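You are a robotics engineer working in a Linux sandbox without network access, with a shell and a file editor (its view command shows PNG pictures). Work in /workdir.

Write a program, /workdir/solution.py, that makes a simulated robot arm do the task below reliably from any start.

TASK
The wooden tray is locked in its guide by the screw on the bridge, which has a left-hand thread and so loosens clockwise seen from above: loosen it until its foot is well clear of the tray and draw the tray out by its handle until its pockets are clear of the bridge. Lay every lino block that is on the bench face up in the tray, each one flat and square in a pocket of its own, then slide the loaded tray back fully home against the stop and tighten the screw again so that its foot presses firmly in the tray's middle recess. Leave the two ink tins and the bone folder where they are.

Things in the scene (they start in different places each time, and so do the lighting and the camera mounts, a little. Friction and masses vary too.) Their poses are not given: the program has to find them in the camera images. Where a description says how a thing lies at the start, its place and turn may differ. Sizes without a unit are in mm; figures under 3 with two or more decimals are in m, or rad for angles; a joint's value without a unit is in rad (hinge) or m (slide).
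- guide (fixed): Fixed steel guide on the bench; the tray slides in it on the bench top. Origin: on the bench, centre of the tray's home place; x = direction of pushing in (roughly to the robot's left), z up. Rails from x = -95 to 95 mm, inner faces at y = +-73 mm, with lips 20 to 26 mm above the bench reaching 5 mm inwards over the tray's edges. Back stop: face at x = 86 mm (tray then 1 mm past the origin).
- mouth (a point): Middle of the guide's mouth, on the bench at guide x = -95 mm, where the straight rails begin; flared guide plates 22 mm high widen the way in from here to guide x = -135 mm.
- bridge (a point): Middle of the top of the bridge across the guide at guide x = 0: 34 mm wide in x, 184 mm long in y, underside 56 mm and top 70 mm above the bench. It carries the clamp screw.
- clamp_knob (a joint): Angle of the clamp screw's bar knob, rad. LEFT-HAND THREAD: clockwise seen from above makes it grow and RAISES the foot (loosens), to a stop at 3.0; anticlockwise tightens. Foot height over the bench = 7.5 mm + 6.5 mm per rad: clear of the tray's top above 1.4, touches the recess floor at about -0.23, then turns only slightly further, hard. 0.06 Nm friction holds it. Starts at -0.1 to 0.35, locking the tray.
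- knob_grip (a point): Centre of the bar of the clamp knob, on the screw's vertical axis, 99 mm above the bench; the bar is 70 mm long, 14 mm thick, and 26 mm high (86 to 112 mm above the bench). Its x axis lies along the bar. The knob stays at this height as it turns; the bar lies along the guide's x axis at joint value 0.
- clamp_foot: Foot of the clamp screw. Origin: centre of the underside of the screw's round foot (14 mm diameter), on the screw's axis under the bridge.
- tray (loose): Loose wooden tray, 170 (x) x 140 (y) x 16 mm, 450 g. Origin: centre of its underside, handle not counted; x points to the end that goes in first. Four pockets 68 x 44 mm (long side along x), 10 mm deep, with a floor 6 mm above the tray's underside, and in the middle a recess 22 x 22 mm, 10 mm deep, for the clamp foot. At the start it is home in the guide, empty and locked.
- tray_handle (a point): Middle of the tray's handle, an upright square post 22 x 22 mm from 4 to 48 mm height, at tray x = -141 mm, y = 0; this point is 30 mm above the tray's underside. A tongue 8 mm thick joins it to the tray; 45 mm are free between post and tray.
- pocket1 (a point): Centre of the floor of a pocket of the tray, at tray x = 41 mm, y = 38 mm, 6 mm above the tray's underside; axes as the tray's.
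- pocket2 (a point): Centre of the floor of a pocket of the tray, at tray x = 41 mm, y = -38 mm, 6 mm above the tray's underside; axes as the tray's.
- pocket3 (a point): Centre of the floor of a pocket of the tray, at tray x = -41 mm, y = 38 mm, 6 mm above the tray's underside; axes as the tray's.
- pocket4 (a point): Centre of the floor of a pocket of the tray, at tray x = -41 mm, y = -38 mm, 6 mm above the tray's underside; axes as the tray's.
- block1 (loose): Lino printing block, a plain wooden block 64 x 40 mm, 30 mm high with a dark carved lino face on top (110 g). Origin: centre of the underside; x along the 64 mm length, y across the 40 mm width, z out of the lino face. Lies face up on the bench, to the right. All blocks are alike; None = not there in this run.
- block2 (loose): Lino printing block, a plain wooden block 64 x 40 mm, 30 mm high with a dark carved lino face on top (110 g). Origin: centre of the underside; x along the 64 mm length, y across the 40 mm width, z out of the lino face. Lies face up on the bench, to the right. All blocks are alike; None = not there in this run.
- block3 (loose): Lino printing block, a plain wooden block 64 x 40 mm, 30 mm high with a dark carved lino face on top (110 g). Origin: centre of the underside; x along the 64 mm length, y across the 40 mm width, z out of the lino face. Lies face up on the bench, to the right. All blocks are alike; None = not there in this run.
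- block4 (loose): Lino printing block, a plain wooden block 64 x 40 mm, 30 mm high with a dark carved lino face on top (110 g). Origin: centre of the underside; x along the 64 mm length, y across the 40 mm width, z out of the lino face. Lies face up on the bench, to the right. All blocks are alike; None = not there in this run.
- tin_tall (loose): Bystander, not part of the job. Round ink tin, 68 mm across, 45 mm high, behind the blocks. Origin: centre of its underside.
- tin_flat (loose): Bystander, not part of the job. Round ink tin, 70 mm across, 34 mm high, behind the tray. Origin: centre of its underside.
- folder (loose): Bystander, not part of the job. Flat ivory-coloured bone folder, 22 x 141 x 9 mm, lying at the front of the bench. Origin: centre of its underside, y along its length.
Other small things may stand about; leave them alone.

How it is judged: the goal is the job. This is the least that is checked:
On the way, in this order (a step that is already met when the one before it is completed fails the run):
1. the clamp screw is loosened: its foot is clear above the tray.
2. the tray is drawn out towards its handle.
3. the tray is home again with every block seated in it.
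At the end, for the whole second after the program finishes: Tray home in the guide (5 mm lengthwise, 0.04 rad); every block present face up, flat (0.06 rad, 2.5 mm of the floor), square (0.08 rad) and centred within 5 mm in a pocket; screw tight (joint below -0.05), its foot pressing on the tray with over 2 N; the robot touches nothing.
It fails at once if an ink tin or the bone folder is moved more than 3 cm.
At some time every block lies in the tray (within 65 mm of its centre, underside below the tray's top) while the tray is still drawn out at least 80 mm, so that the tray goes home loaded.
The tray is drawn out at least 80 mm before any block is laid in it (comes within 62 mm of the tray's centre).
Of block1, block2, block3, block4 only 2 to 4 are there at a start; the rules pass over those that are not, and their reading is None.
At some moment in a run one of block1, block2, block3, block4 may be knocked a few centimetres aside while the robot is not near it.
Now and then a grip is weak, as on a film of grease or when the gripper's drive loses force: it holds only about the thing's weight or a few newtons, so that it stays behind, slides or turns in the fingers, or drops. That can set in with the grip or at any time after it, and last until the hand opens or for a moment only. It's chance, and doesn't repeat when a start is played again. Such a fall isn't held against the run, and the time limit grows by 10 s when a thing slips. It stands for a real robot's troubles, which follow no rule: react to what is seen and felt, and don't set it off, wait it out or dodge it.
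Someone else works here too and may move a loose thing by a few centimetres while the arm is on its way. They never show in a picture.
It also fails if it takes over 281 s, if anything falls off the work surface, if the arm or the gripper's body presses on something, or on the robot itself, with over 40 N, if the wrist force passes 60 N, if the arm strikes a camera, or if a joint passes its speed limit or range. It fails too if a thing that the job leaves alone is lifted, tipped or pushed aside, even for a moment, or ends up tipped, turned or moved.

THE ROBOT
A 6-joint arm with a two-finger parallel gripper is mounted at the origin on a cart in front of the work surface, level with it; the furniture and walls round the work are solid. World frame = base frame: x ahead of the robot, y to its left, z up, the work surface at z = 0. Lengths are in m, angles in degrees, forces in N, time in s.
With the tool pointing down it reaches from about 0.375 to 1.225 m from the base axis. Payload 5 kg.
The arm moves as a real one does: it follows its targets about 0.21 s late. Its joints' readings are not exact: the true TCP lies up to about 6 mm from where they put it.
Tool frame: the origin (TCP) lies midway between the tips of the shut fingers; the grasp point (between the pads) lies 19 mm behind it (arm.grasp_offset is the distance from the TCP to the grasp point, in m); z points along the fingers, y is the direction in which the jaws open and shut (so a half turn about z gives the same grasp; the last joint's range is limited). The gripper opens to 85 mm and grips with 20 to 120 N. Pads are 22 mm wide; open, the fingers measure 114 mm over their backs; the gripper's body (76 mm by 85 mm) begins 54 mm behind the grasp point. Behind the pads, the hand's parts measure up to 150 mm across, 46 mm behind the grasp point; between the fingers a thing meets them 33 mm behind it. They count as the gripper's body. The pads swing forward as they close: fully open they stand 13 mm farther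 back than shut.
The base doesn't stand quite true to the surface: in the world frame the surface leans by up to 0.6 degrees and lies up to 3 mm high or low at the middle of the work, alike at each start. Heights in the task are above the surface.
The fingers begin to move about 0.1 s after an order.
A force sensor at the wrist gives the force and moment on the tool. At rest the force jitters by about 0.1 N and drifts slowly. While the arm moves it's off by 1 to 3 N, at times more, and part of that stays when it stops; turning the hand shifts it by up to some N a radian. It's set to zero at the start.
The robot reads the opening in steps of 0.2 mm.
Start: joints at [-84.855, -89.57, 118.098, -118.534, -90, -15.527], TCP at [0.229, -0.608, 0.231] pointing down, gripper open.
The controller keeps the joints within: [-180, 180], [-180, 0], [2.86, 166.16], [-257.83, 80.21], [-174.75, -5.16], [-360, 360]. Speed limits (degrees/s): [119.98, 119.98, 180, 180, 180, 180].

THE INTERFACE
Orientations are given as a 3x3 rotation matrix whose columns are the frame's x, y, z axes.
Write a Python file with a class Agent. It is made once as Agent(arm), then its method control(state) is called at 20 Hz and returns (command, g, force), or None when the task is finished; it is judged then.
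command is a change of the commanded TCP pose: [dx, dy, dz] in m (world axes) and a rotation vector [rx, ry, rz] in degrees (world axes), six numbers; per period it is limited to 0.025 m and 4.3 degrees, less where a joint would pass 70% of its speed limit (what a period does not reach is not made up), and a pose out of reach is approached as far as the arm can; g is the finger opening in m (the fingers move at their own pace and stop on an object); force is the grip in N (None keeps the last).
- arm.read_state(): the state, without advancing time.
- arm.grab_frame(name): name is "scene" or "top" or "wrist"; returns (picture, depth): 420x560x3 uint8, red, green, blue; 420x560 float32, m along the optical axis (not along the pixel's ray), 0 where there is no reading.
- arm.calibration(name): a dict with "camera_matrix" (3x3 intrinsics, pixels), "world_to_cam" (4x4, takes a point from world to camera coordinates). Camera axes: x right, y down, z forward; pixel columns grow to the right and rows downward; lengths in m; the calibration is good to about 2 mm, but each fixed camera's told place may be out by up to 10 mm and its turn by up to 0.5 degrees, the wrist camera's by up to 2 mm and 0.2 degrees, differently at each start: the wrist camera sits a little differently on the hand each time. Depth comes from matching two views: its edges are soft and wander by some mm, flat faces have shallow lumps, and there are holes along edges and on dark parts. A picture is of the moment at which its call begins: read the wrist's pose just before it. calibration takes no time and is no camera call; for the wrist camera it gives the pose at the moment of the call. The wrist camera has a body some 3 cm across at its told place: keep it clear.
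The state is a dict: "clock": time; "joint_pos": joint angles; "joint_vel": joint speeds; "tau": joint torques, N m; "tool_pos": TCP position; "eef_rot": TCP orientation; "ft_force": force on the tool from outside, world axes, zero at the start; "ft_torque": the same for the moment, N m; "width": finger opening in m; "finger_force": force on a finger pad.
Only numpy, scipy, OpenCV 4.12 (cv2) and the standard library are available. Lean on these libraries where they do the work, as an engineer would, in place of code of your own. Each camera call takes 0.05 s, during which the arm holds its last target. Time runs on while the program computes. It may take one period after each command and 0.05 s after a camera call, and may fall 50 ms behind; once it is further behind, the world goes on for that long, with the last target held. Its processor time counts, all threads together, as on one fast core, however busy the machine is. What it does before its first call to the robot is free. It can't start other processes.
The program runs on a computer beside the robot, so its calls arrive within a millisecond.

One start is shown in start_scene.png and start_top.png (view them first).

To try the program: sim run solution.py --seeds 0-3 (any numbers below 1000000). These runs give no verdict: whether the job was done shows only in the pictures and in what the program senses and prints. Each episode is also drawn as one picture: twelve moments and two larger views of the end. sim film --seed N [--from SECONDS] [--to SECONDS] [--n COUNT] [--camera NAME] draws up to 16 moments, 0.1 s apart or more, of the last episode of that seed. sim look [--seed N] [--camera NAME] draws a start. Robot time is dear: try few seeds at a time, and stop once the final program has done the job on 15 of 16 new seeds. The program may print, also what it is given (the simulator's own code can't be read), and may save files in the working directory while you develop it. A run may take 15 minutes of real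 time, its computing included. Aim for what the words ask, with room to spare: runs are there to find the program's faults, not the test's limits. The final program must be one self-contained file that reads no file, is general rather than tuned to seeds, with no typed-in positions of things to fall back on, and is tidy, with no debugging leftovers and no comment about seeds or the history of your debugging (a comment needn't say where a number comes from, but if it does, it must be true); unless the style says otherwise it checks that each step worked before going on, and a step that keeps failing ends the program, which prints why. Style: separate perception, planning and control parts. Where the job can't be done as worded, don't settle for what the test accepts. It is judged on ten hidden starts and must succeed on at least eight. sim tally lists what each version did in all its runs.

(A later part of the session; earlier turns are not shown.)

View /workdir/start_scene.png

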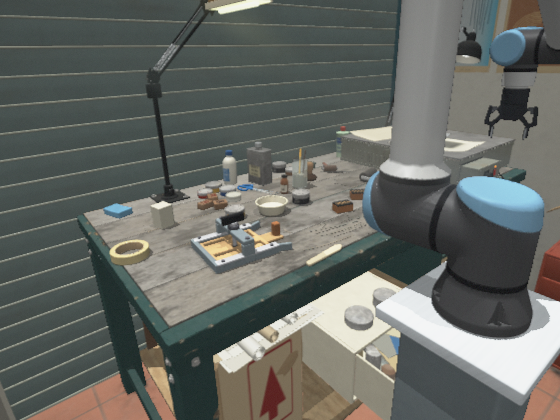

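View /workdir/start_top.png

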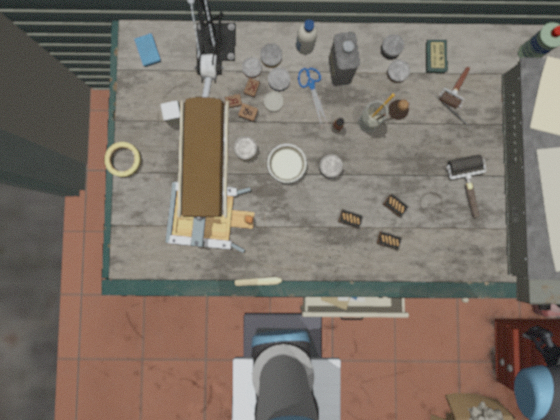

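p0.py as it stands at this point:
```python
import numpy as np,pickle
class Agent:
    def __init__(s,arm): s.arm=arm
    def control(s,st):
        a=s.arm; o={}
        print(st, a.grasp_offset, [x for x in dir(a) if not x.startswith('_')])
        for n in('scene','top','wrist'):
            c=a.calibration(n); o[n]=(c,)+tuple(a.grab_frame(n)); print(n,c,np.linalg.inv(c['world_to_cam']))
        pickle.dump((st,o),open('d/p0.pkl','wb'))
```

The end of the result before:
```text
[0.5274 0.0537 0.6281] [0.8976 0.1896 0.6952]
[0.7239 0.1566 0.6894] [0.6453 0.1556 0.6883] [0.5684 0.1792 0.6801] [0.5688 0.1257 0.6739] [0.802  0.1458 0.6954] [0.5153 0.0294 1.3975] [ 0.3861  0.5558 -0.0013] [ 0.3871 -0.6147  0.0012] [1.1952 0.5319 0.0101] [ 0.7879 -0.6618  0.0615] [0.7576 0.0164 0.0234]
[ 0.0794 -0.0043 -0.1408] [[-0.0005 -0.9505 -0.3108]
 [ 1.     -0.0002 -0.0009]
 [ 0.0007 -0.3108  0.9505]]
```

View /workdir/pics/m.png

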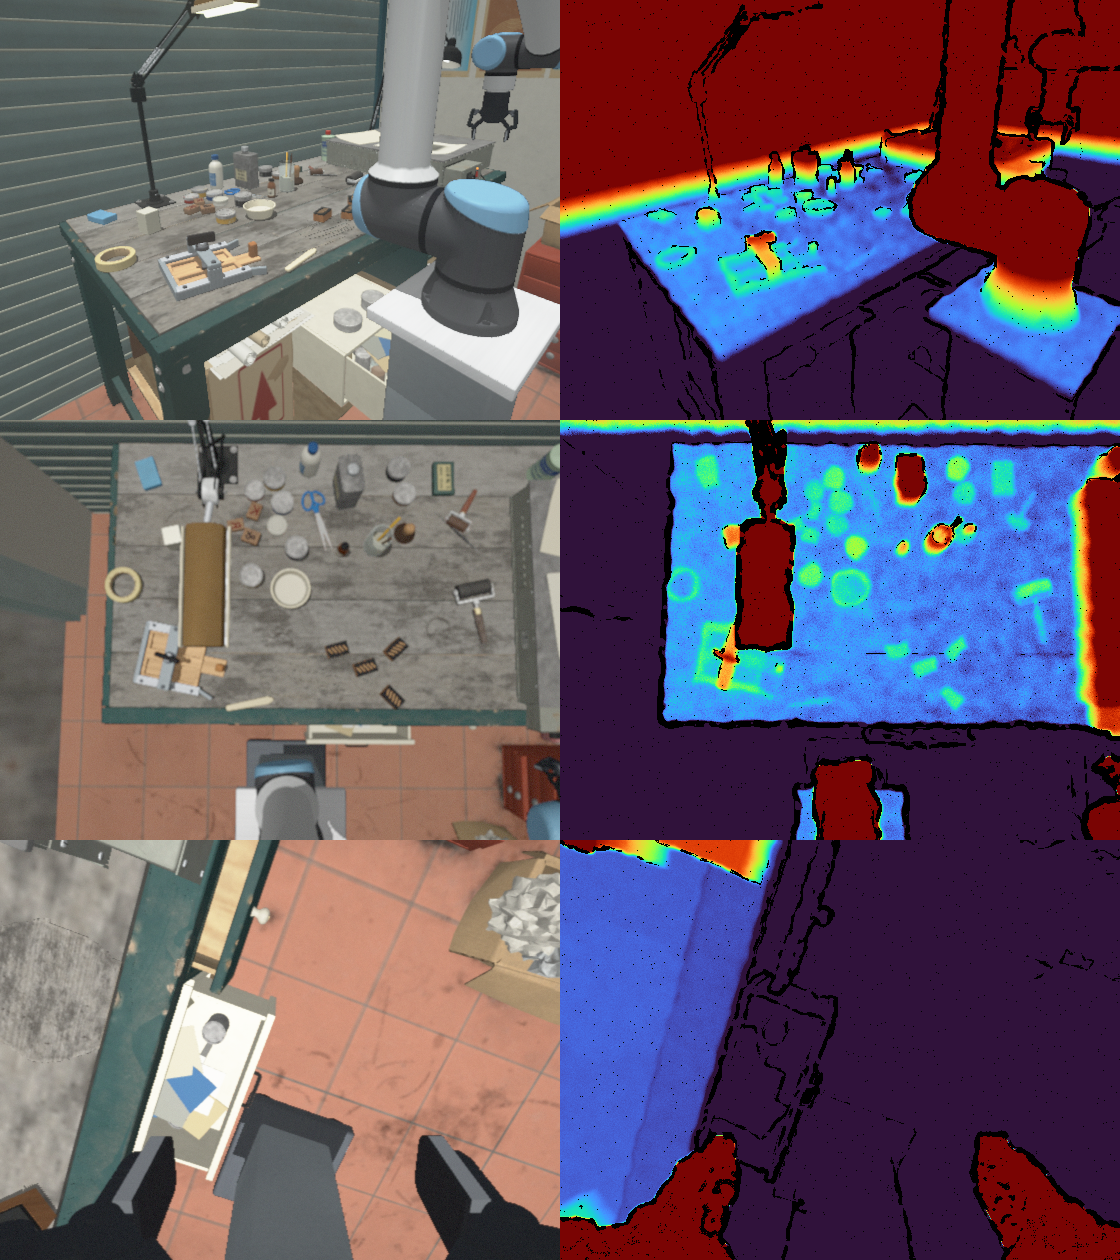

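```bash
cd /workdir; cat > p0.py <<'E'
import numpy as np,pickle
class Agent:
    def __init__(s,arm): s.arm=arm
    def control(s,st):
        a=s.arm; o={}
        for n in('scene','top','wrist'):
            c=a.calibration(n); o[n]=(c,)+tuple(a.grab_frame(n))
        k='%.3f'%o['top'][0]['camera_matrix'][0,2]; print(k)
        pickle.dump((st,o),open(f'd/s_{k}.pkl','wb'))
E
sim run p0.py --seeds 0-7 | grep -v peaks | tr -d '\n'
cat > v1.py <<'E'
import numpy as np,pickle,cv2,glob
def cloud(c,d):
    K=c['camera_matrix'];T=np.linalg.inv(c['world_to_cam']);v,u=np.indices(d.shape)
    P=np.stack([(u-K[0,2])/K[0,0]*d,(v-K[1,2])/K[1,1]*d,d],-1);return P@T[:3,:3].T+T[:3,3]
R=[]
for f in sorted(glob.glob('d/s_*')):
    st,o=pickle.load(open(f,'rb'))
    c,im,d=o['top'];P=cloud(c,d);z=P[...,2]
    h=cv2.applyColorMap(np.clip((z+.02)/.14*255,0,255).astype('u1'),cv2.COLORMAP_TURBO);h[d==0]=0
    R.append(np.hstack([im[130:320,90:530,::-1],h[130:320,90:530]]))
cv2.imwrite('pics/m.png',cv2.resize(np.vstack(R),None,fx=1.3,fy=1.3))
E
python3 v1.py
```

View /workdir/pics/m.png

```text
seed 0: ran (1.45 s)  printed:    277.801seed 1: ran (1.45 s)  printed:    277.801seed 2: ran (1.45 s)  printed:    277.801seed 3: ran (1.45 s)  printed:    277.801seed 4: ran (1.45 s)  printed:    277.801seed 5: ran (1.45 s)  printed:    277.801seed 6: ran (1.45 s)  printed:    277.801seed 7: ran (1.45 s)  printed:    277.8018 run
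```

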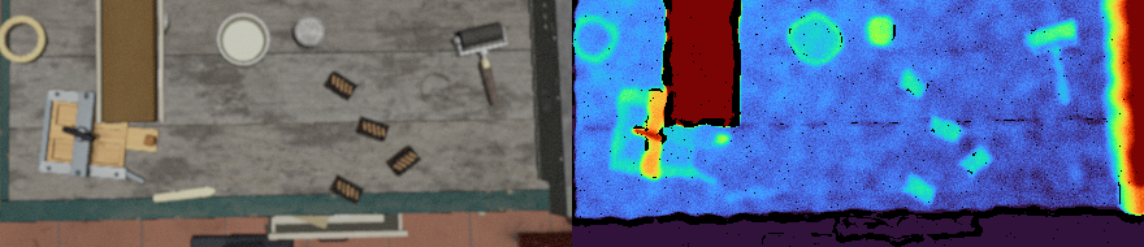

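```bash
cd /workdir; cat > p1.py <<'E'
import numpy as np,pickle,cv2,time
from scipy.spatial.transform import Rotation as Rot
def cloud(c,d):
    K=c['camera_matrix'];T=np.linalg.inv(c['world_to_cam']);v,u=np.indices(d.shape)
    P=np.stack([(u-K[0,2])/K[0,0]*d,(v-K[1,2])/K[1,1]*d,d],-1);return P@T[:3,:3].T+T[:3,3]
def coarse(o):
    P=np.vstack([cloud(o[n][0],o[n][2])[o[n][2]>0] for n in('top','scene')])
    C=.005;lo=np.array([.25,-.7]);sh=(160,280)
    P=P[(P[:,2]>-.03)&(P[:,2]<.2)];ij=np.floor((P[:,:2]-lo)/C).astype(int);ok=((ij>=0)&(ij<sh)).all(1)
    H=np.full(sh,-1,'f4');np.maximum.at(H,tuple(ij[ok].T),P[ok,2]);W=(H>-1).astype('f4');H*=W
    n=34;g=(np.indices((2*n+1,)*2)-n)*C;res=[]
    for a in np.radians(np.arange(45,136,3)):
        x=g[0]*np.cos(a)+g[1]*np.sin(a);y=abs(-g[0]*np.sin(a)+g[1]*np.cos(a))
        T=np.zeros(x.shape,'f4')
        T[(abs(x)<.085)&(y<.07)]=.011;T[(abs(x)<.095)&(y>.068)&(y<.09)]=.024;T[(abs(x)<.017)&(y<.092)]=.07;T[np.hypot(x,y)<.012]=.1;T[(abs(x+.141)<.011)&(y<.011)]=.045
        T=cv2.GaussianBlur(T,(0,0),1);M=((x>-.16)&(x<.115)&(y<.115)).astype('f4')
        cc=lambda A,B:cv2.matchTemplate(A,B,cv2.TM_CCORR)
        S=2*cc(H,T)/(cc(H*H,M)+cc(W,T*T)+.1*(T*T).sum())
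        i=np.unravel_index(S.argmax(),S.shape);res.append((S[i],*(lo+(np.array(i)+n+.5)*C),a))
    return max(res)
def down(a): return np.array([[np.cos(a),np.sin(a),0],[np.sin(a),-np.cos(a),0],[0,0,-1.]])
class Agent:
    def __init__(s,arm): s.arm=arm;s.g=s.run();s.w=.085
    def control(s,st): s.st=st;return next(s.g,None)
    def move(s,p,a):
        p=np.array(p);n=int(max(np.linalg.norm(p-s.p)/.25,abs(a-s.a)/.8,.5)*20);t=np.linspace(0,1,n+1);u=np.diff(t*t*(3-2*t))
        for k in u: yield [*(k*(p-s.p)),0,0,np.degrees(k*(a-s.a))],s.w,40
        s.p,s.a=p,a
        for i in range(14):
            yield [0]*6,s.w,40
            if i in(4,7,10,13):print(i,((s.st['tool_pos']-p)*1e3).round(2),end=' ')
        print(s.st['ft_force'].round(2),s.st['ft_torque'].round(3),s.st['joint_pos'].round())
    def snap(s):
        c=s.arm.calibration('wrist');s.L.append((s.st,c)+tuple(s.arm.grab_frame('wrist')))
    def run(s):
        a=s.arm;o={};s.L=[];s.p=s.st['tool_pos'];R=s.st['eef_rot'];s.a=np.arctan2(R[1,0],R[0,0])
        for n in('scene','top'):
            c=a.calibration(n); o[n]=(c,)+tuple(a.grab_frame(n))
        sc,x,y,g=coarse(o);print(sc,x,y,g);ex=np.array([np.cos(g),np.sin(g),0]);G=np.array([x,y,0])
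        yield from s.move([.5,-.25,.2],0);s.snap()
        yield from s.move([.5,-.25,.09],0);s.snap()
        yield from s.move(G-.04*ex+[0,0,.19],g-np.pi);s.snap()
        yield from s.move(G-.0*ex+[0,0,.14],g-np.pi);s.snap()
        yield from s.move(G-.11*ex+[0,0,.14],g-np.pi)
        yield from s.move(G-.11*ex+[0,0,.08],g-np.pi);s.snap()
        yield from s.move(G-.11*ex+[0,0,.16],g-np.pi)
        yield from s.move(G-.02*ex+[0,0,.17],g-np.pi/2);s.snap()
        yield from s.move(G-.05*ex+[0,0,.17],g);s.snap()
        pickle.dump((o,s.L,(x,y,g)),open('d/w_%.3f.pkl'%g,'wb'))
if __name__=='__main__':
    for f in('d/p0.pkl','d/s_277.801.pkl'):
        t=time.time();print(coarse(pickle.load(open(f,'rb'))[1]),time.time()-t)
E
python3 p1.py && sim run p1.py --seeds 0; ls d
```

```text
(np.float32(0.70921254), np.float64(0.5225), np.float64(0.35250000000000004), np.float64(1.4660765716752369)) 0.09717965126037598
(np.float32(0.743906), np.float64(0.5275000000000001), np.float64(0.35750000000000015), np.float64(1.4660765716752369)) 0.08582735061645508
seed 0: ran (18.52 s, 0.07 s of it while the program computed)
  peaks (forces smoothed over 0.04 s; joint_speed as a share of its limit): {'wrist_N': 1.71, 'joint_speed': 0.59}
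  printed:
    0.70921254 0.5225 0.35250000000000004 1.4660765716752369
    4 [-1.27 -1.76  0.14] 7 [-0.29 -0.39  0.03] 10 [-0.06 -0.09  0.01] 13 [-0.01 -0.02  0.  ] [-0.75 -0.23 -0.38] [-0.013  0.015 -0.008] [ -45.  -97.  129. -122.  -90.  -45.]
    4 [-0.06  0.02  4.18] 7 [-0.04  0.02  0.91] 10 [-0.01  0.01  0.2 ] 13 [0.   0.   0.05] [-0.76 -0.11 -0.25] [0.017 0.016 0.018] [ -45.  -88.  135. -136.  -90.  -45.]
    4 [ 0.02 -1.71 -0.28] 7 [-0.   -0.39 -0.07] 10 [ 0.   -0.09 -0.01] 13 [ 0.   -0.02 -0.  ] [-0.02 -0.   -0.05] [ 0.023 -0.021  0.009] [  14.  -92.  125. -123.  -90.  110.]
    4 [-0.23 -1.68  1.92] 7 [-0.06 -0.39  0.42] 10 [-0.02 -0.09  0.09] 13 [ 0.   -0.02  0.02] [ 0.3   0.16 -0.13] [ 0.028 -0.046 -0.008] [  18.  -86.  125. -129.  -90.  114.]
    4 [0.69 4.33 0.08] 7 [0.17 0.98 0.03] 10 [0.04 0.22 0.01] 13 [0.01 0.05 0.  ] [-0.02 -0.09  0.06] [ 0.02  -0.026 -0.019] [   8.  -92.  132. -130.  -90.  104.]
    4 [-0.1  -0.03  2.28] 7 [-0.03 -0.01  0.5 ] 10 [-0.01 -0.    0.11] 13 [-0.   -0.    0.02] [ 0.14 -0.02  0.02] [ 0.018 -0.029  0.012] [   8.  -87.  135. -138.  -90.  104.]
    4 [ 0.37  0.07 -3.07] 7 [ 0.1   0.02 -0.68] 10 [ 0.03  0.01 -0.15] 13 [ 0.01 -0.   -0.03] [ 0.18  0.09 -0.11] [ 0.018 -0.026  0.007] [   8.  -94.  130. -127.  -90.  104.]
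    4 [-0.03 -0.36 -0.04] 7 [-0.01 -0.08 -0.01] 10 [ 0.   -0.02  0.  ] 13 [ 0.   -0.01 -0.  ] [-0.81 -0.03 -0.04] [0.01  0.007 0.015] [  16.  -89.  125. -126.  -90.   22.]
    4 [ 0.02  0.11 -0.  ] 7 [ 0.    0.03 -0.  ] 10 [0.   0.01 0.01] 13 [ 0.01 -0.    0.01] [-0.47 -0.63 -0.26] [-0.009 -0.011  0.015] [  13.  -91.  127. -126.  -90.  -71.]
seed 0 drawn, picture: /workdir/pics/film_10_0.png
1 run
p0.pkl
s_277.801.pkl
w_1.466.pkl
```

```bash
cd /workdir; cat > v2.py <<'E'
import numpy as np,pickle,cv2,glob
from p1 import cloud
o,L,G=pickle.load(open('d/w_1.466.pkl','rb'))
R=[]
for st,c,im,d in L:
    z=cloud(c,d)[...,2]
    h=cv2.applyColorMap(np.clip((z+.01)/.13*255,0,255).astype('u1'),cv2.COLORMAP_TURBO);h[d==0]=0
    R.append(cv2.resize(np.hstack([im[...,::-1],h]),None,fx=1.5,fy=1.5,interpolation=cv2.INTER_CUBIC))
cv2.imwrite('pics/m.png',np.vstack(R[:3]));cv2.imwrite('pics/m2.png',np.vstack(R[4:]))
E
python3 v2.py
```

View /workdir/pics/m.png

View /workdir/pics/m2.png

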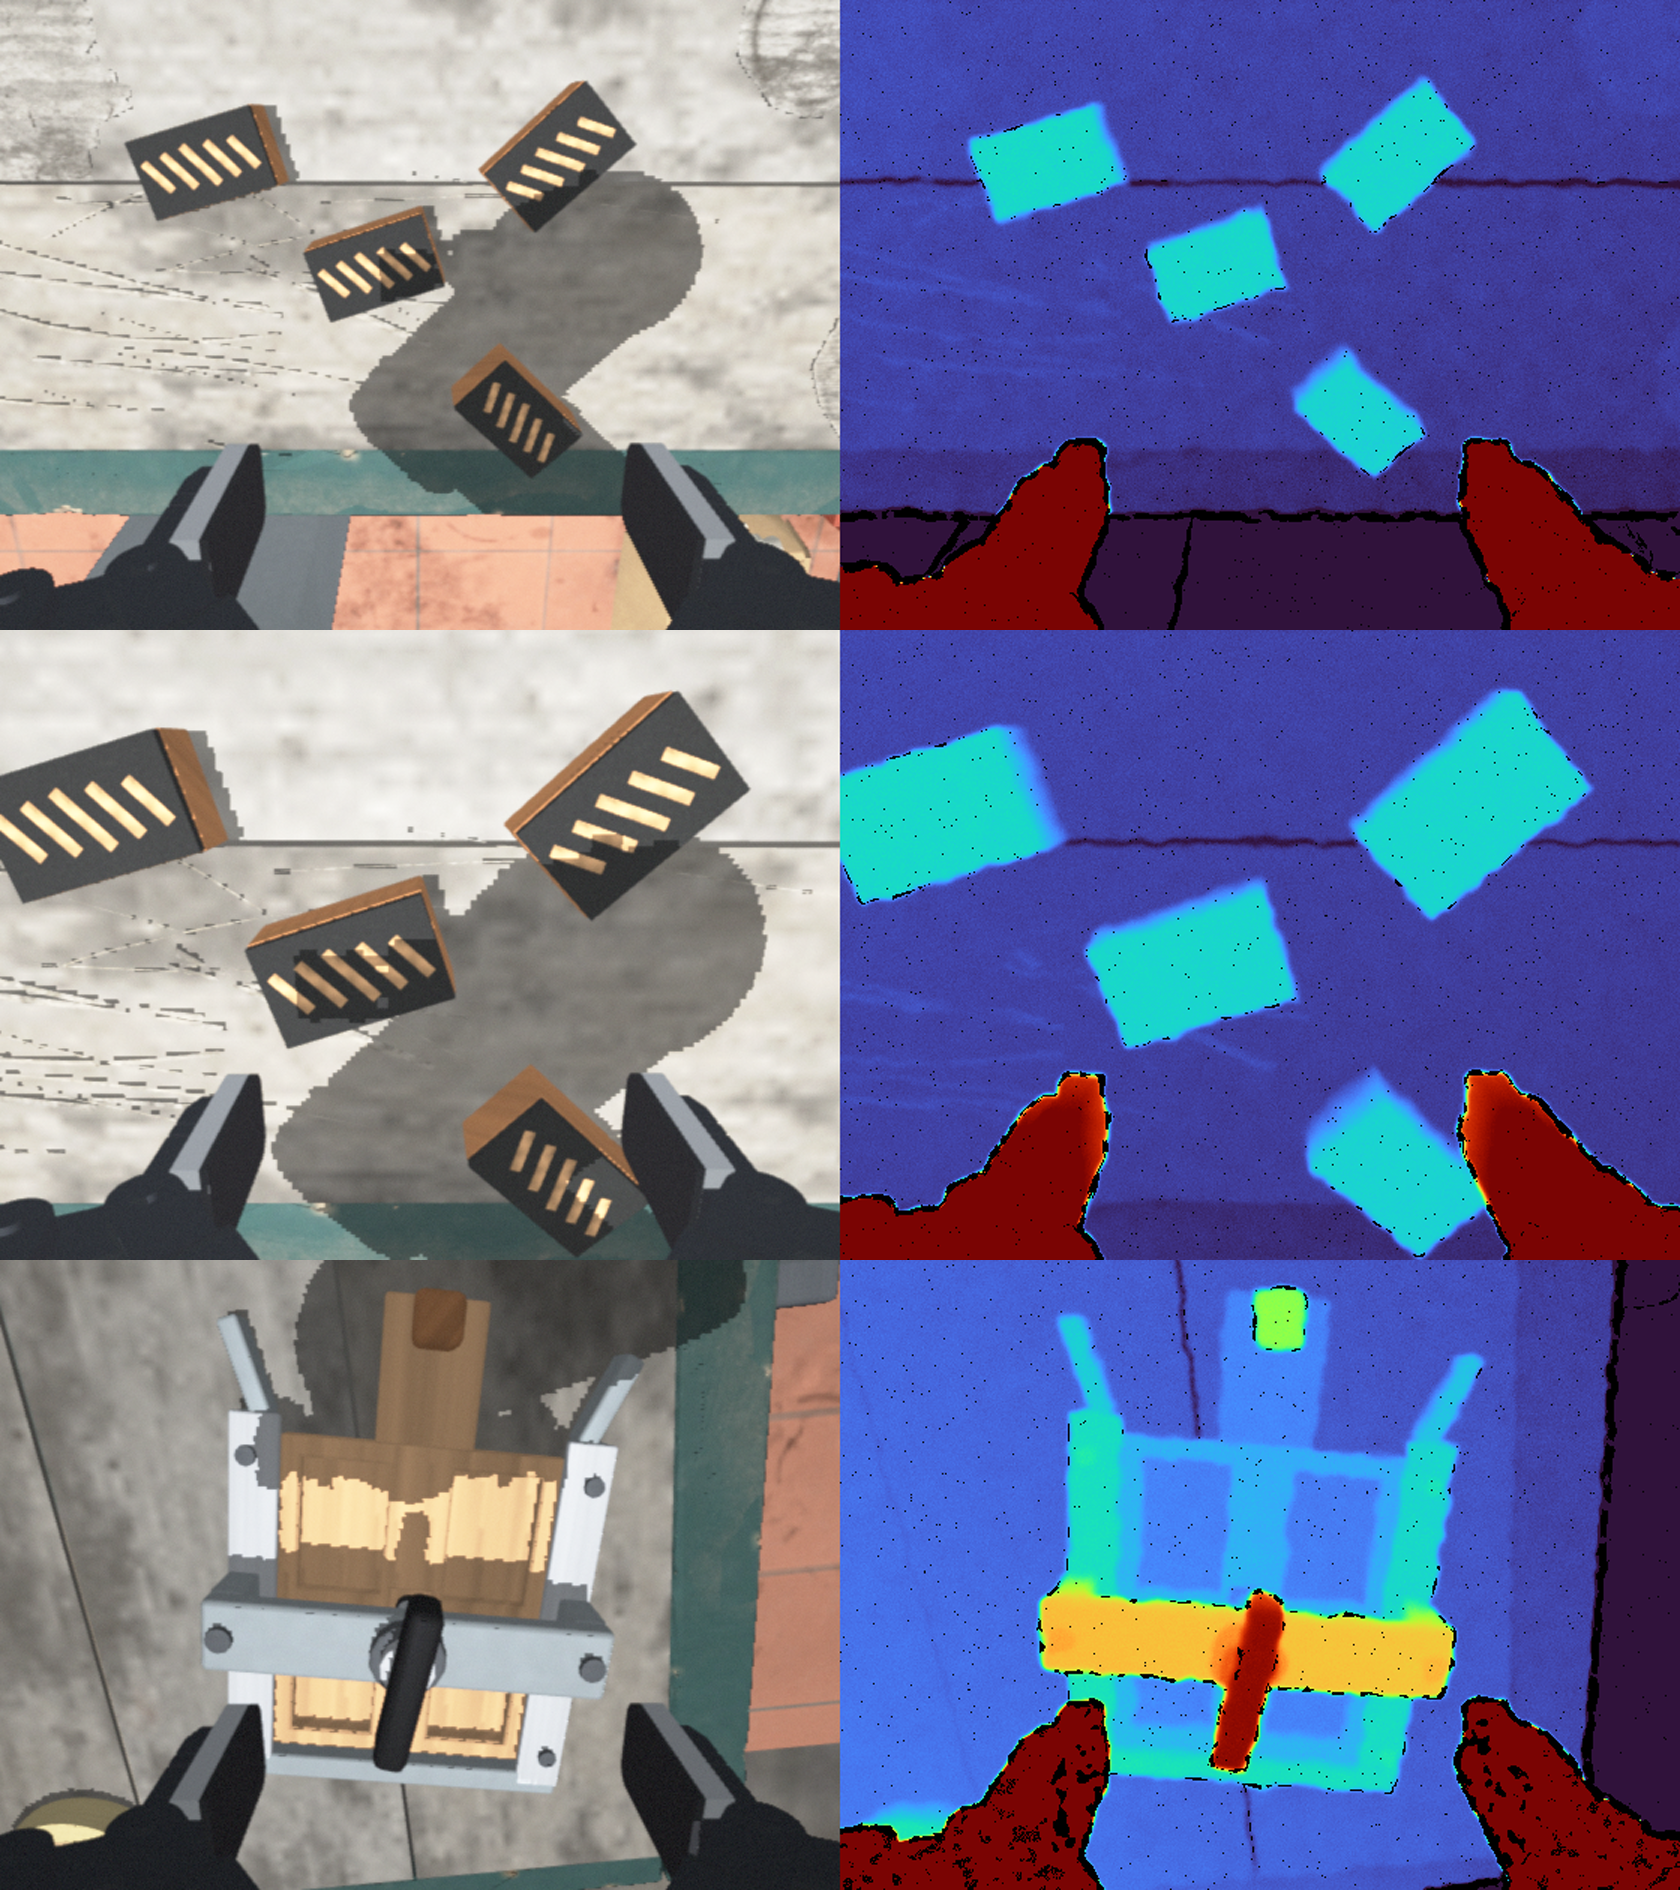

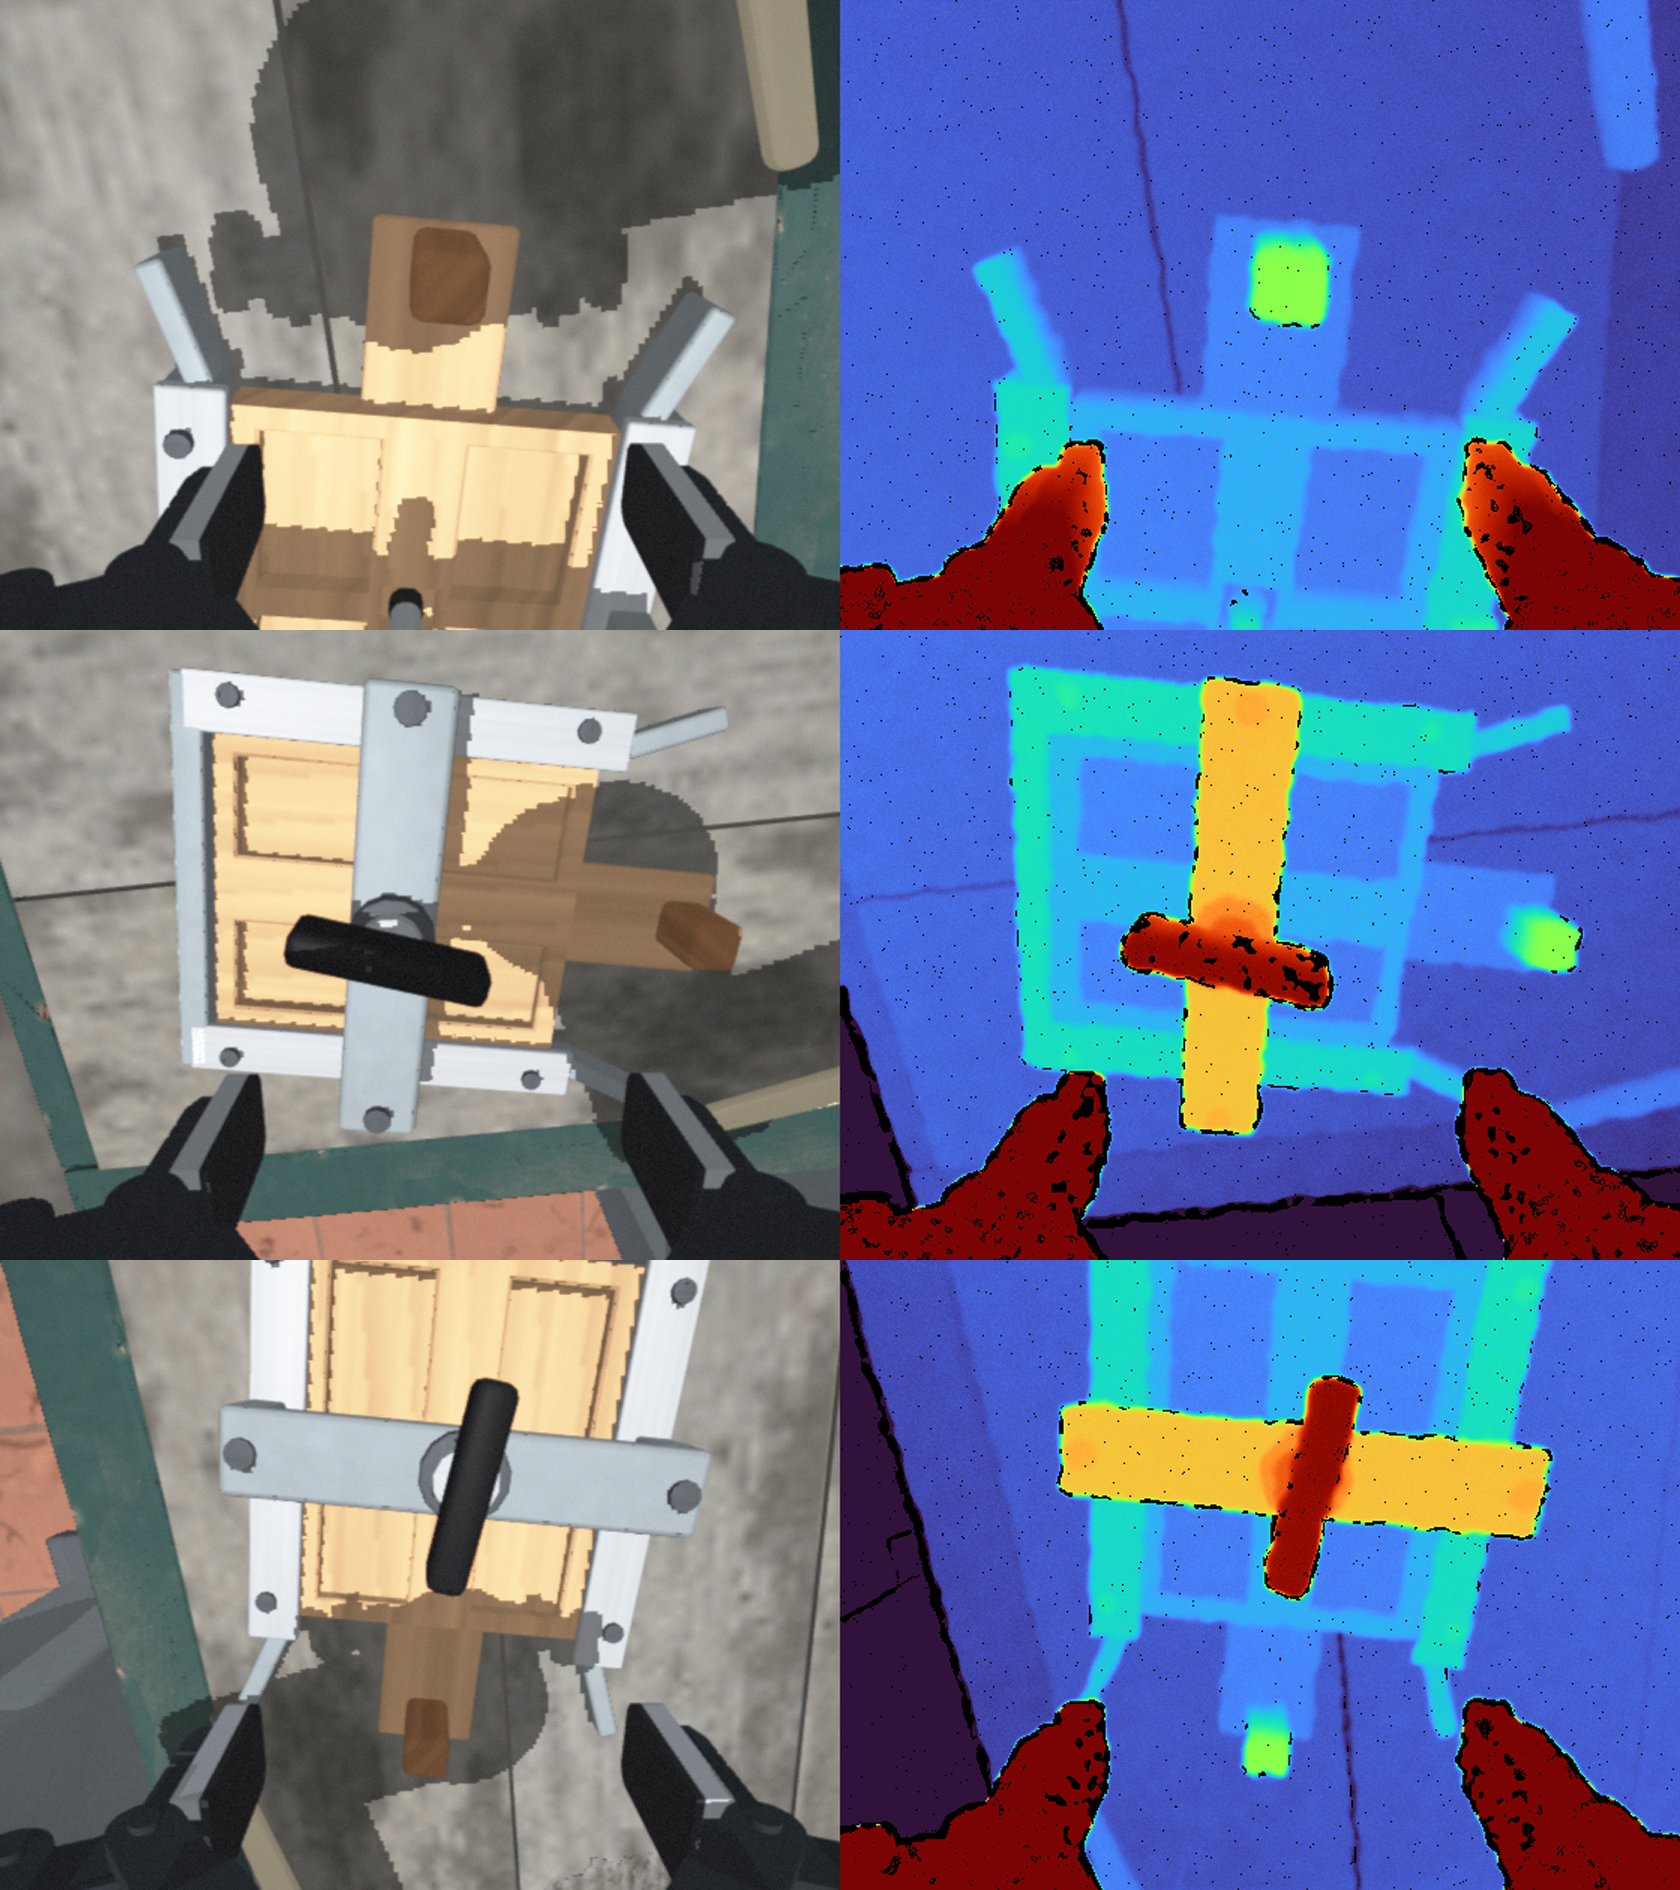

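```bash
cd /workdir; cat > v3.py <<'E'
import numpy as np,pickle,cv2,glob
from p1 import cloud
from scipy.optimize import least_squares
np.set_printoptions(precision=2,suppress=True,linewidth=150)
o,L,G=pickle.load(open('d/w_1.466.pkl','rb'))
def box(p,cx,cy,a,b):
    return np.maximum(abs(p[:,0]-cx)-a/2,abs(p[:,1]-cy)-b/2)
def tray(p):
    return np.maximum(box(p,0,0,.17,.14),-box(abs(p),.041,.038,.068,.044))
def contour(P,h,lev):
    out=[]
    for A,B,a,b in((P[1:],P[:-1],h[1:],h[:-1]),(P[:,1:],P[:,:-1],h[:,1:],h[:,:-1])):
        m=(a-lev)*(b-lev)<0;t=((lev-a[m])/(b[m]-a[m]))[:,None];out.append(A[m]+t*(B[m]-A[m]))
    return np.vstack(out)
def fit(P,h,eye,sdf,lev,top,x):
    c=contour(P,h,lev);t=c+(eye-c)*((top-lev)/(eye[2]-c[:,2]))[:,None]
    def r(x,c,t):
        R=np.array([[np.cos(x[2]),-np.sin(x[2])],[np.sin(x[2]),np.cos(x[2])]])
        return np.minimum(sdf((c[:,:2]-x[:2])@R),sdf((t[:,:2]-x[:2])@R))-x[3]
    x=np.r_[x[:3],0]
    for g in(.012,.005,.003):
        m=abs(r(x,c,t))<g;s=least_squares(r,x,args=(c[m],t[m]),loss='soft_l1',f_scale=.0007,x_scale=[1,1,10,1]);x=s.x
    print('   ',x[:2]*1e3,np.degrees(x[2]).round(2),'swell %.2f rms %.2f'%(x[3]*1e3,s.fun.std()*1e3),m.sum());return x
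ims=[]
for i,(st,c,im,d) in enumerate(L):
    d=np.where(d>0,d,np.nan);P=cloud(c,d);eye=np.linalg.inv(c['world_to_cam'])[:3,3]
    Q=P[::4,::4].reshape(-1,3);A=np.c_[Q[:,:2]-eye[:2],np.ones(len(Q))];w=np.zeros(3)
    for g in(.008,.004,.002,.0015,.001):
        m=abs(Q[:,2]-A@w)<g;w=np.linalg.lstsq(A[m],Q[m,2])[0]
    h=P[...,2]-(P[...,:2]-eye[:2])@w[:2]-w[2]
    print(i,'plane',np.degrees(w[:2]),w[2]*1e3,(Q[m,2]-A[m]@w).std()*1e3,[round(float(np.median(h[abs(h-t)<.003])*1e3),2) for t in((.03,) if i<2 else(.016,.026,.048,.07))])
    ims.append(cv2.applyColorMap(np.clip(np.nan_to_num(h+.003)/.006*255,0,255).astype('u1'),cv2.COLORMAP_TURBO))
    if i>=2:
        if i!=4:g=fit(P,h,eye,lambda p:box(p,0,0,.034,.184),.045,.07,(G[0],G[1],G[2]-.1))
        fit(P,h,eye,tray,.011,.016,g)
    else:
        n,lab=cv2.connectedComponents((abs(h-.03)<.003).astype('u1'))
        for k in range(1,n):
            if (lab==k).sum()>1500:
                (x,y),(a,b),t=cv2.minAreaRect(P[lab==k][:,:2].astype('f4')*1000)
                fit(P,h,eye,lambda p:box(p,0,0,.064,.04),.015,.03,(x/1e3,y/1e3,np.radians(t+90*(b>a))))
ims.append(ims[0]*0)
cv2.imwrite('pics/m.png',np.vstack([np.hstack(ims[:4]),np.hstack(ims[4:])]))
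E
python3 v3.py 2>&1 | grep -v -i warn
```

View /workdir/pics/m.png

```text
0 plane [0.53 0.29] -1.0321588588607122 0.5278339981724117 [30.67]
    [ 559.78 -312.37] 132.93 swell -0.04 rms 0.52 334
    [ 557.07 -140.01] 105.78 swell -0.26 rms 0.57 303
    [ 504.8  -221.88] 109.01 swell 0.14 rms 0.79 277
    [ 417.77 -300.79] 46.37 swell 0.28 rms 0.73 284
1 plane [0.34 0.31] -1.2906166996846893 0.4976852889544726 [30.66]
    [ 559.67 -312.56] 132.91 swell -0.08 rms 0.46 546
    [ 557.34 -139.26] 105.88 swell -0.18 rms 0.48 375
    [ 504.91 -221.67] 107.85 swell -0.10 rms 0.41 452
    [ 417.75 -300.27] 46.18 swell 0.02 rms 0.64 382
2 plane [1.07 0.46] 2.7251447643650186 0.5291573306520527 [16.76, 26.77, 48.8, 71.04]
    [535.33 351.34] 78.39 swell -3.10 rms 1.16 343
    [532.45 349.91] 78.59 swell 0.24 rms 0.88 1397
3 plane [1.2  0.55] 2.825713040776863 0.5493066919697223 [17.01, 27.08, 48.13, 71.3]
    [531.47 350.72] 78.67 swell -1.59 rms 1.41 563
    [531.67 350.08] 78.73 swell 0.03 rms 0.79 1765
4 plane [0.96 0.31] 2.338332381675818 0.4996393301189072 [16.68, 26.6, 48.53, 70.35]
Traceback (most recent call last):
  File "/workdir/v3.py", line 35, in <module>
    fit(P,h,eye,tray,.011,.016,g)
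    ~~~^^^^^^^^^^^^^^^^^^^^^^^^^^
  File "/workdir/v3.py", line 20, in fit
    x=np.r_[x[:3],0]
            ~^^^^
TypeError: 'float' object is not subscriptable
```

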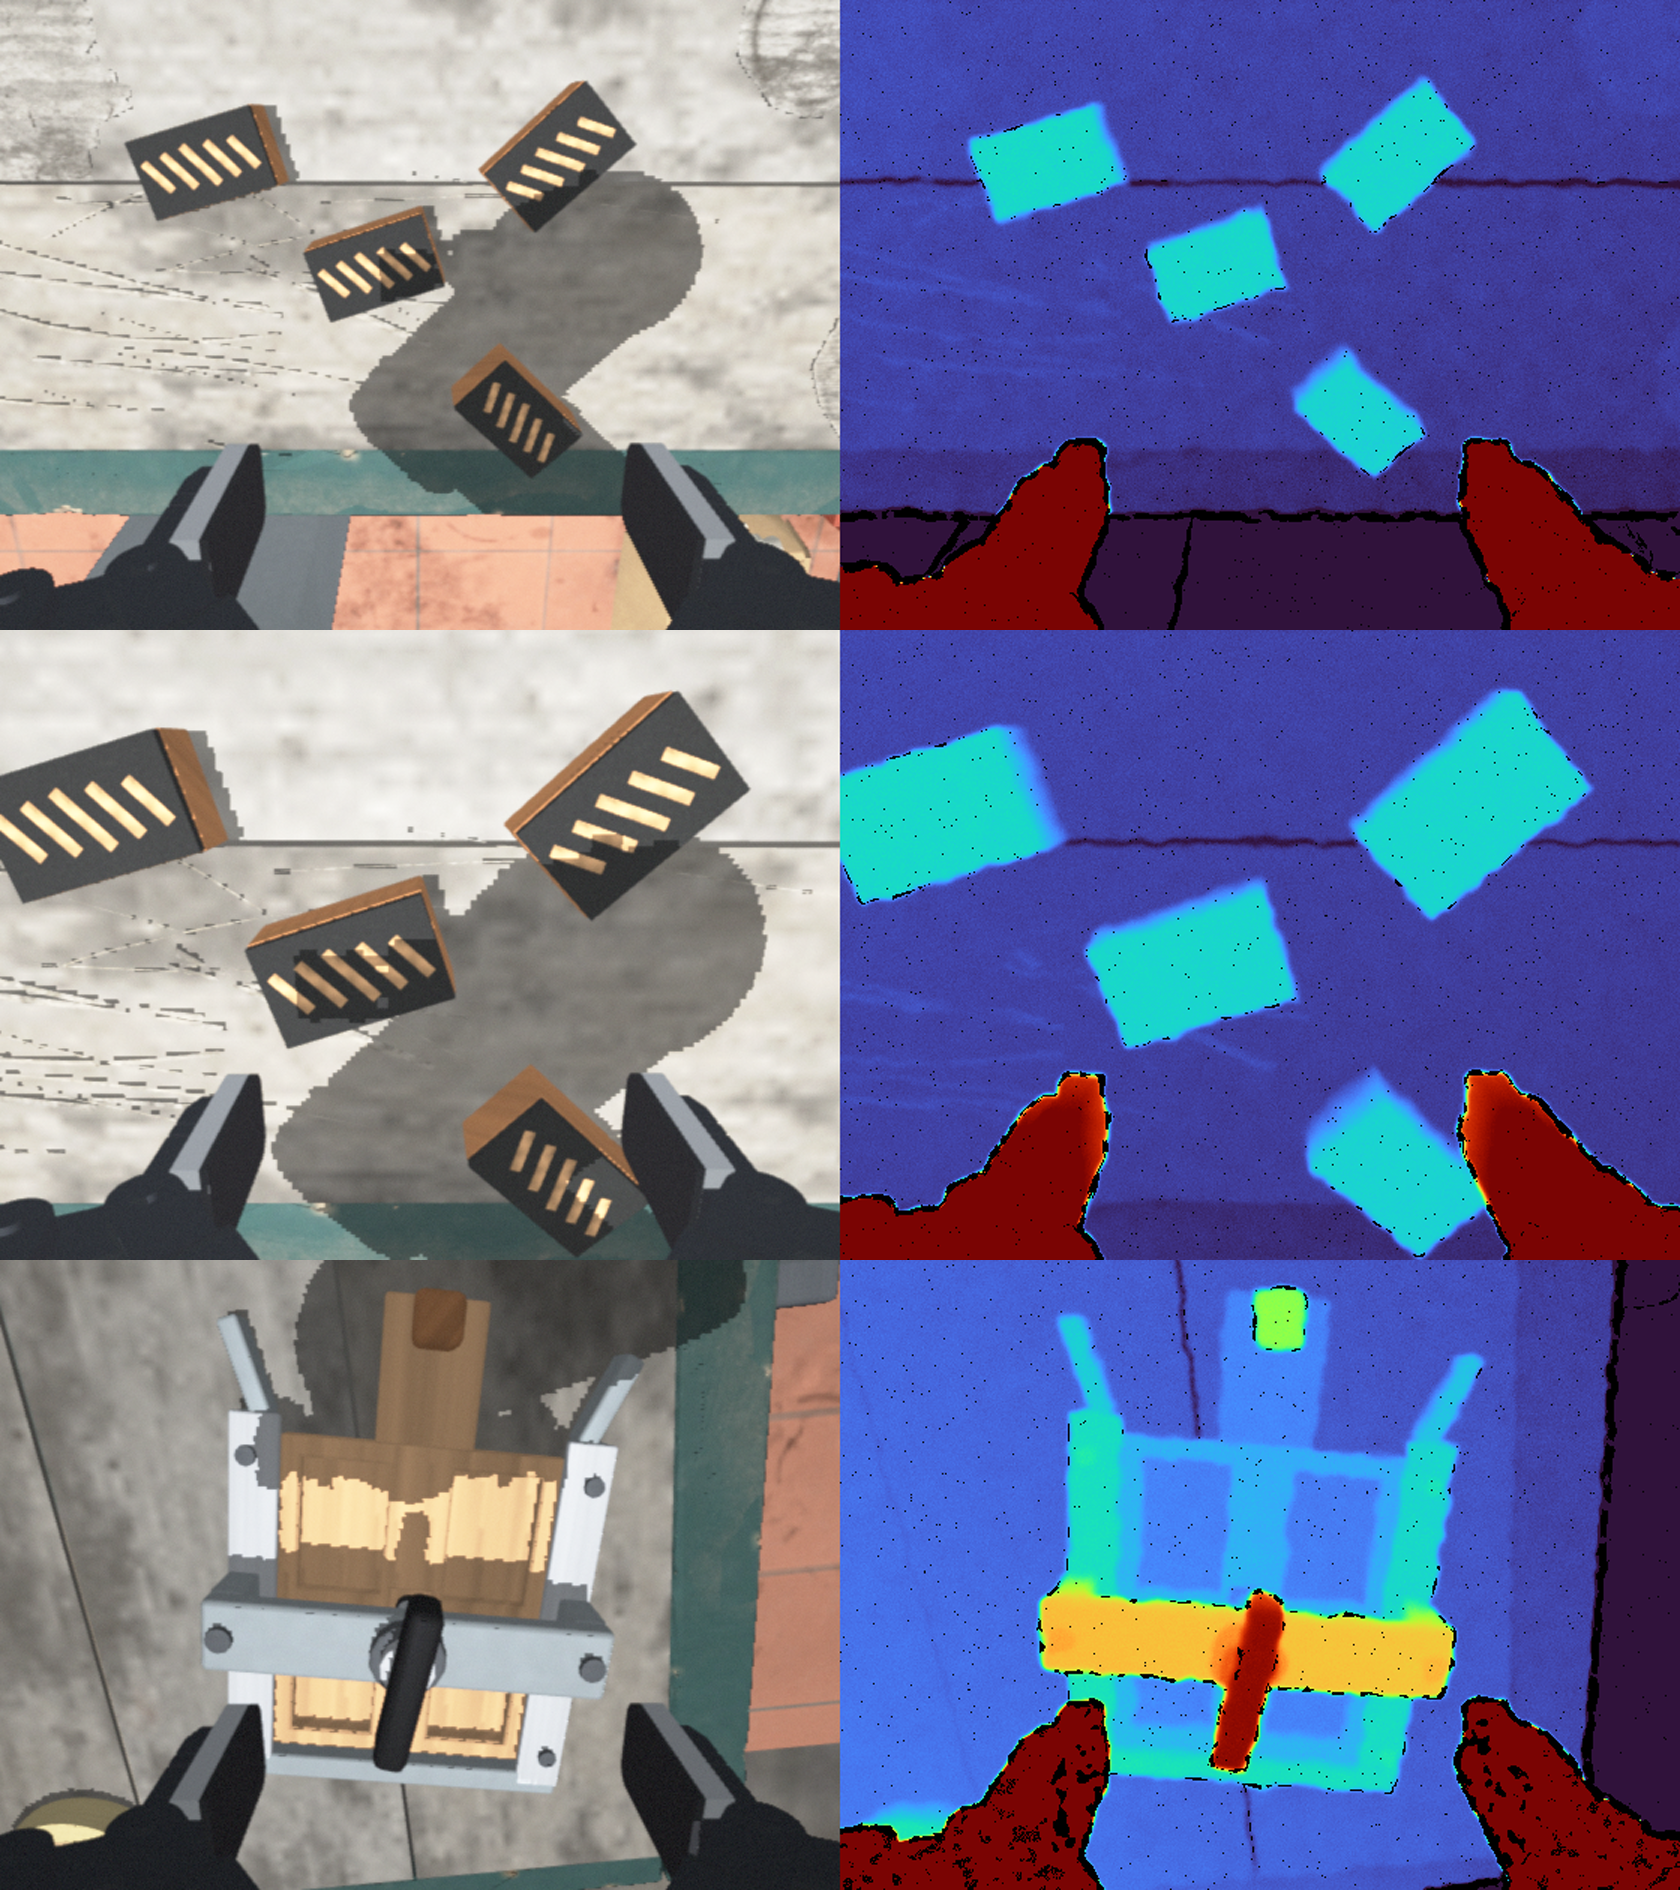

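```bash
cd /workdir; python3 - <<'E'
s=open('v3.py').read()
s=s.replace("d=np.where(d>0,d,np.nan);","from scipy import ndimage as nd;d=d[tuple(nd.distance_transform_edt(d==0,return_distances=False,return_indices=True))];d=cv2.medianBlur(d,3);")
s=s.replace("""    for g in(.008,.004,.002,.0015,.001):
        m=abs(Q[:,2]-A@w)<g;""","""    m=abs(Q[:,2])<.012;Q=Q[m];A=A[m];k=np.random.randint(len(Q),size=(200,3));W=(np.linalg.pinv(A[k])@Q[k,2:])[...,0];w=W[(abs(A@W.T-Q[:,2:])<.0006).sum(0).argmax()]
    for gg in(.001,.001):
        m=abs(Q[:,2]-A@w)<gg;""")
open('v3.py','w').write(s)
E
python3 v3.py
```

View /workdir/pics/m.png

```text
0 plane [0.39 0.3 ] -1.1377807387895045 0.42277028119698873 [30.66]
    [ 559.78 -312.39] 132.91 swell -0.02 rms 0.51 408
    [ 557.03 -140.07] 105.78 swell -0.28 rms 0.53 366
    [ 504.81 -222.14] 108.68 swell 0.08 rms 0.83 338
    [ 418.03 -300.66] 46.51 swell 0.11 rms 0.72 338
1 plane [0.35 0.3 ] -1.2897886383441686 0.33958933668551916 [30.69]
    [ 559.63 -312.59] 133.01 swell -0.08 rms 0.45 620
    [ 557.27 -139.13] 105.8 swell -0.15 rms 0.46 470
    [ 504.87 -221.71] 107.88 swell -0.08 rms 0.42 500
    [ 417.76 -300.37] 46.38 swell 0.06 rms 0.64 424
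2 plane [0.92 0.47] 3.0872081794991333 0.39392329510775775 [16.52, 26.57, 48.59, 70.77]
    [532.41 351.83] 78.7 swell -2.94 rms 1.29 620
    [532.42 349.85] 78.62 swell 0.16 rms 0.85 1167
3 plane [0.92 0.5 ] 3.5018481214405983 0.3720393063881729 [16.56, 26.67, 48.05, 70.82]
    [532.17 351.23] 78.78 swell -2.40 rms 1.19 811
    [531.67 350.07] 78.7 swell -0.11 rms 0.70 1495
4 plane [0.89 0.42] 2.355787787021639 0.32149509653809916 [16.5, 26.54, 48.53, 70.15]
    [531.5  349.55] 78.55 swell 0.06 rms 0.72 1237
5 plane [0.7  0.71] 5.018411551688539 0.38290605284036106 [16.56, 26.61, 48.39, 70.78]
    [531.06 347.01] 78.9 swell -0.19 rms 0.65 750
    [530.91 347.5 ] 78.72 swell -0.02 rms 0.78 1183
6 plane [0.49 0.49] 4.426235100583104 0.38684992019921965 [16.55, 26.62, 48.38, 70.8]
    [533.64 345.72] 78.57 swell -0.69 rms 0.63 824
    [533.4  346.22] 78.58 swell 0.18 rms 0.77 1246
```

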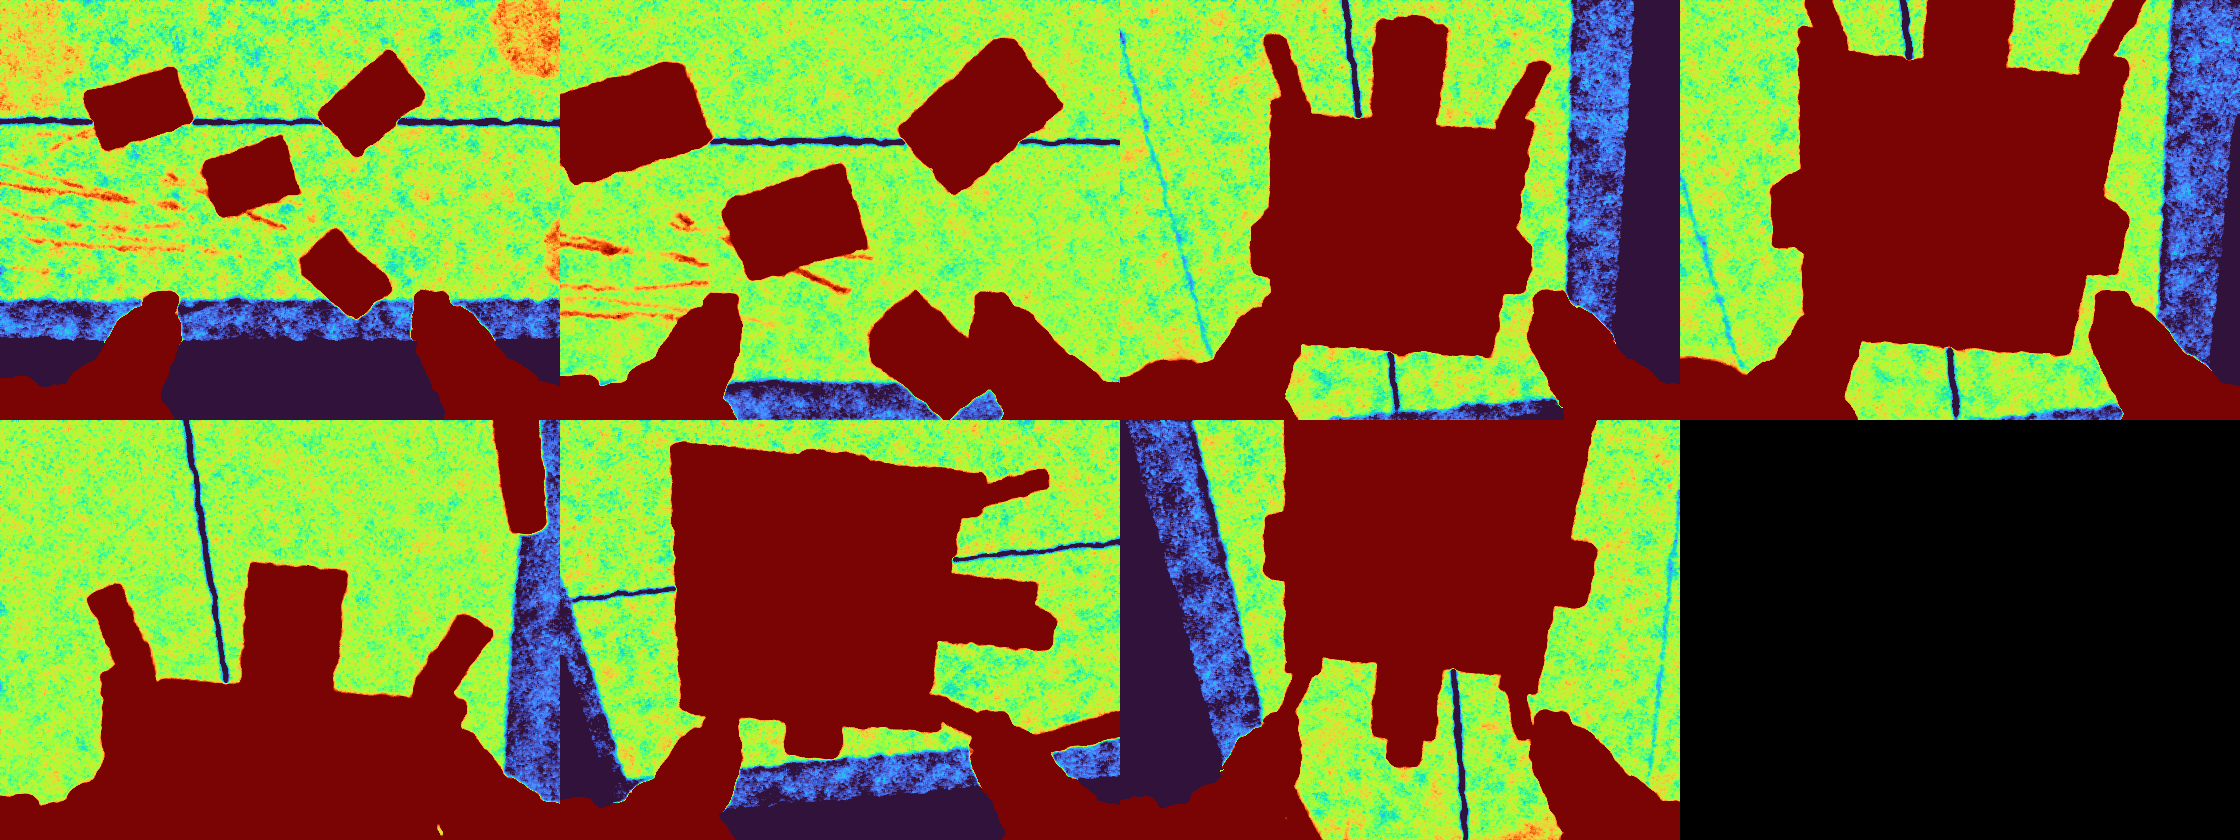

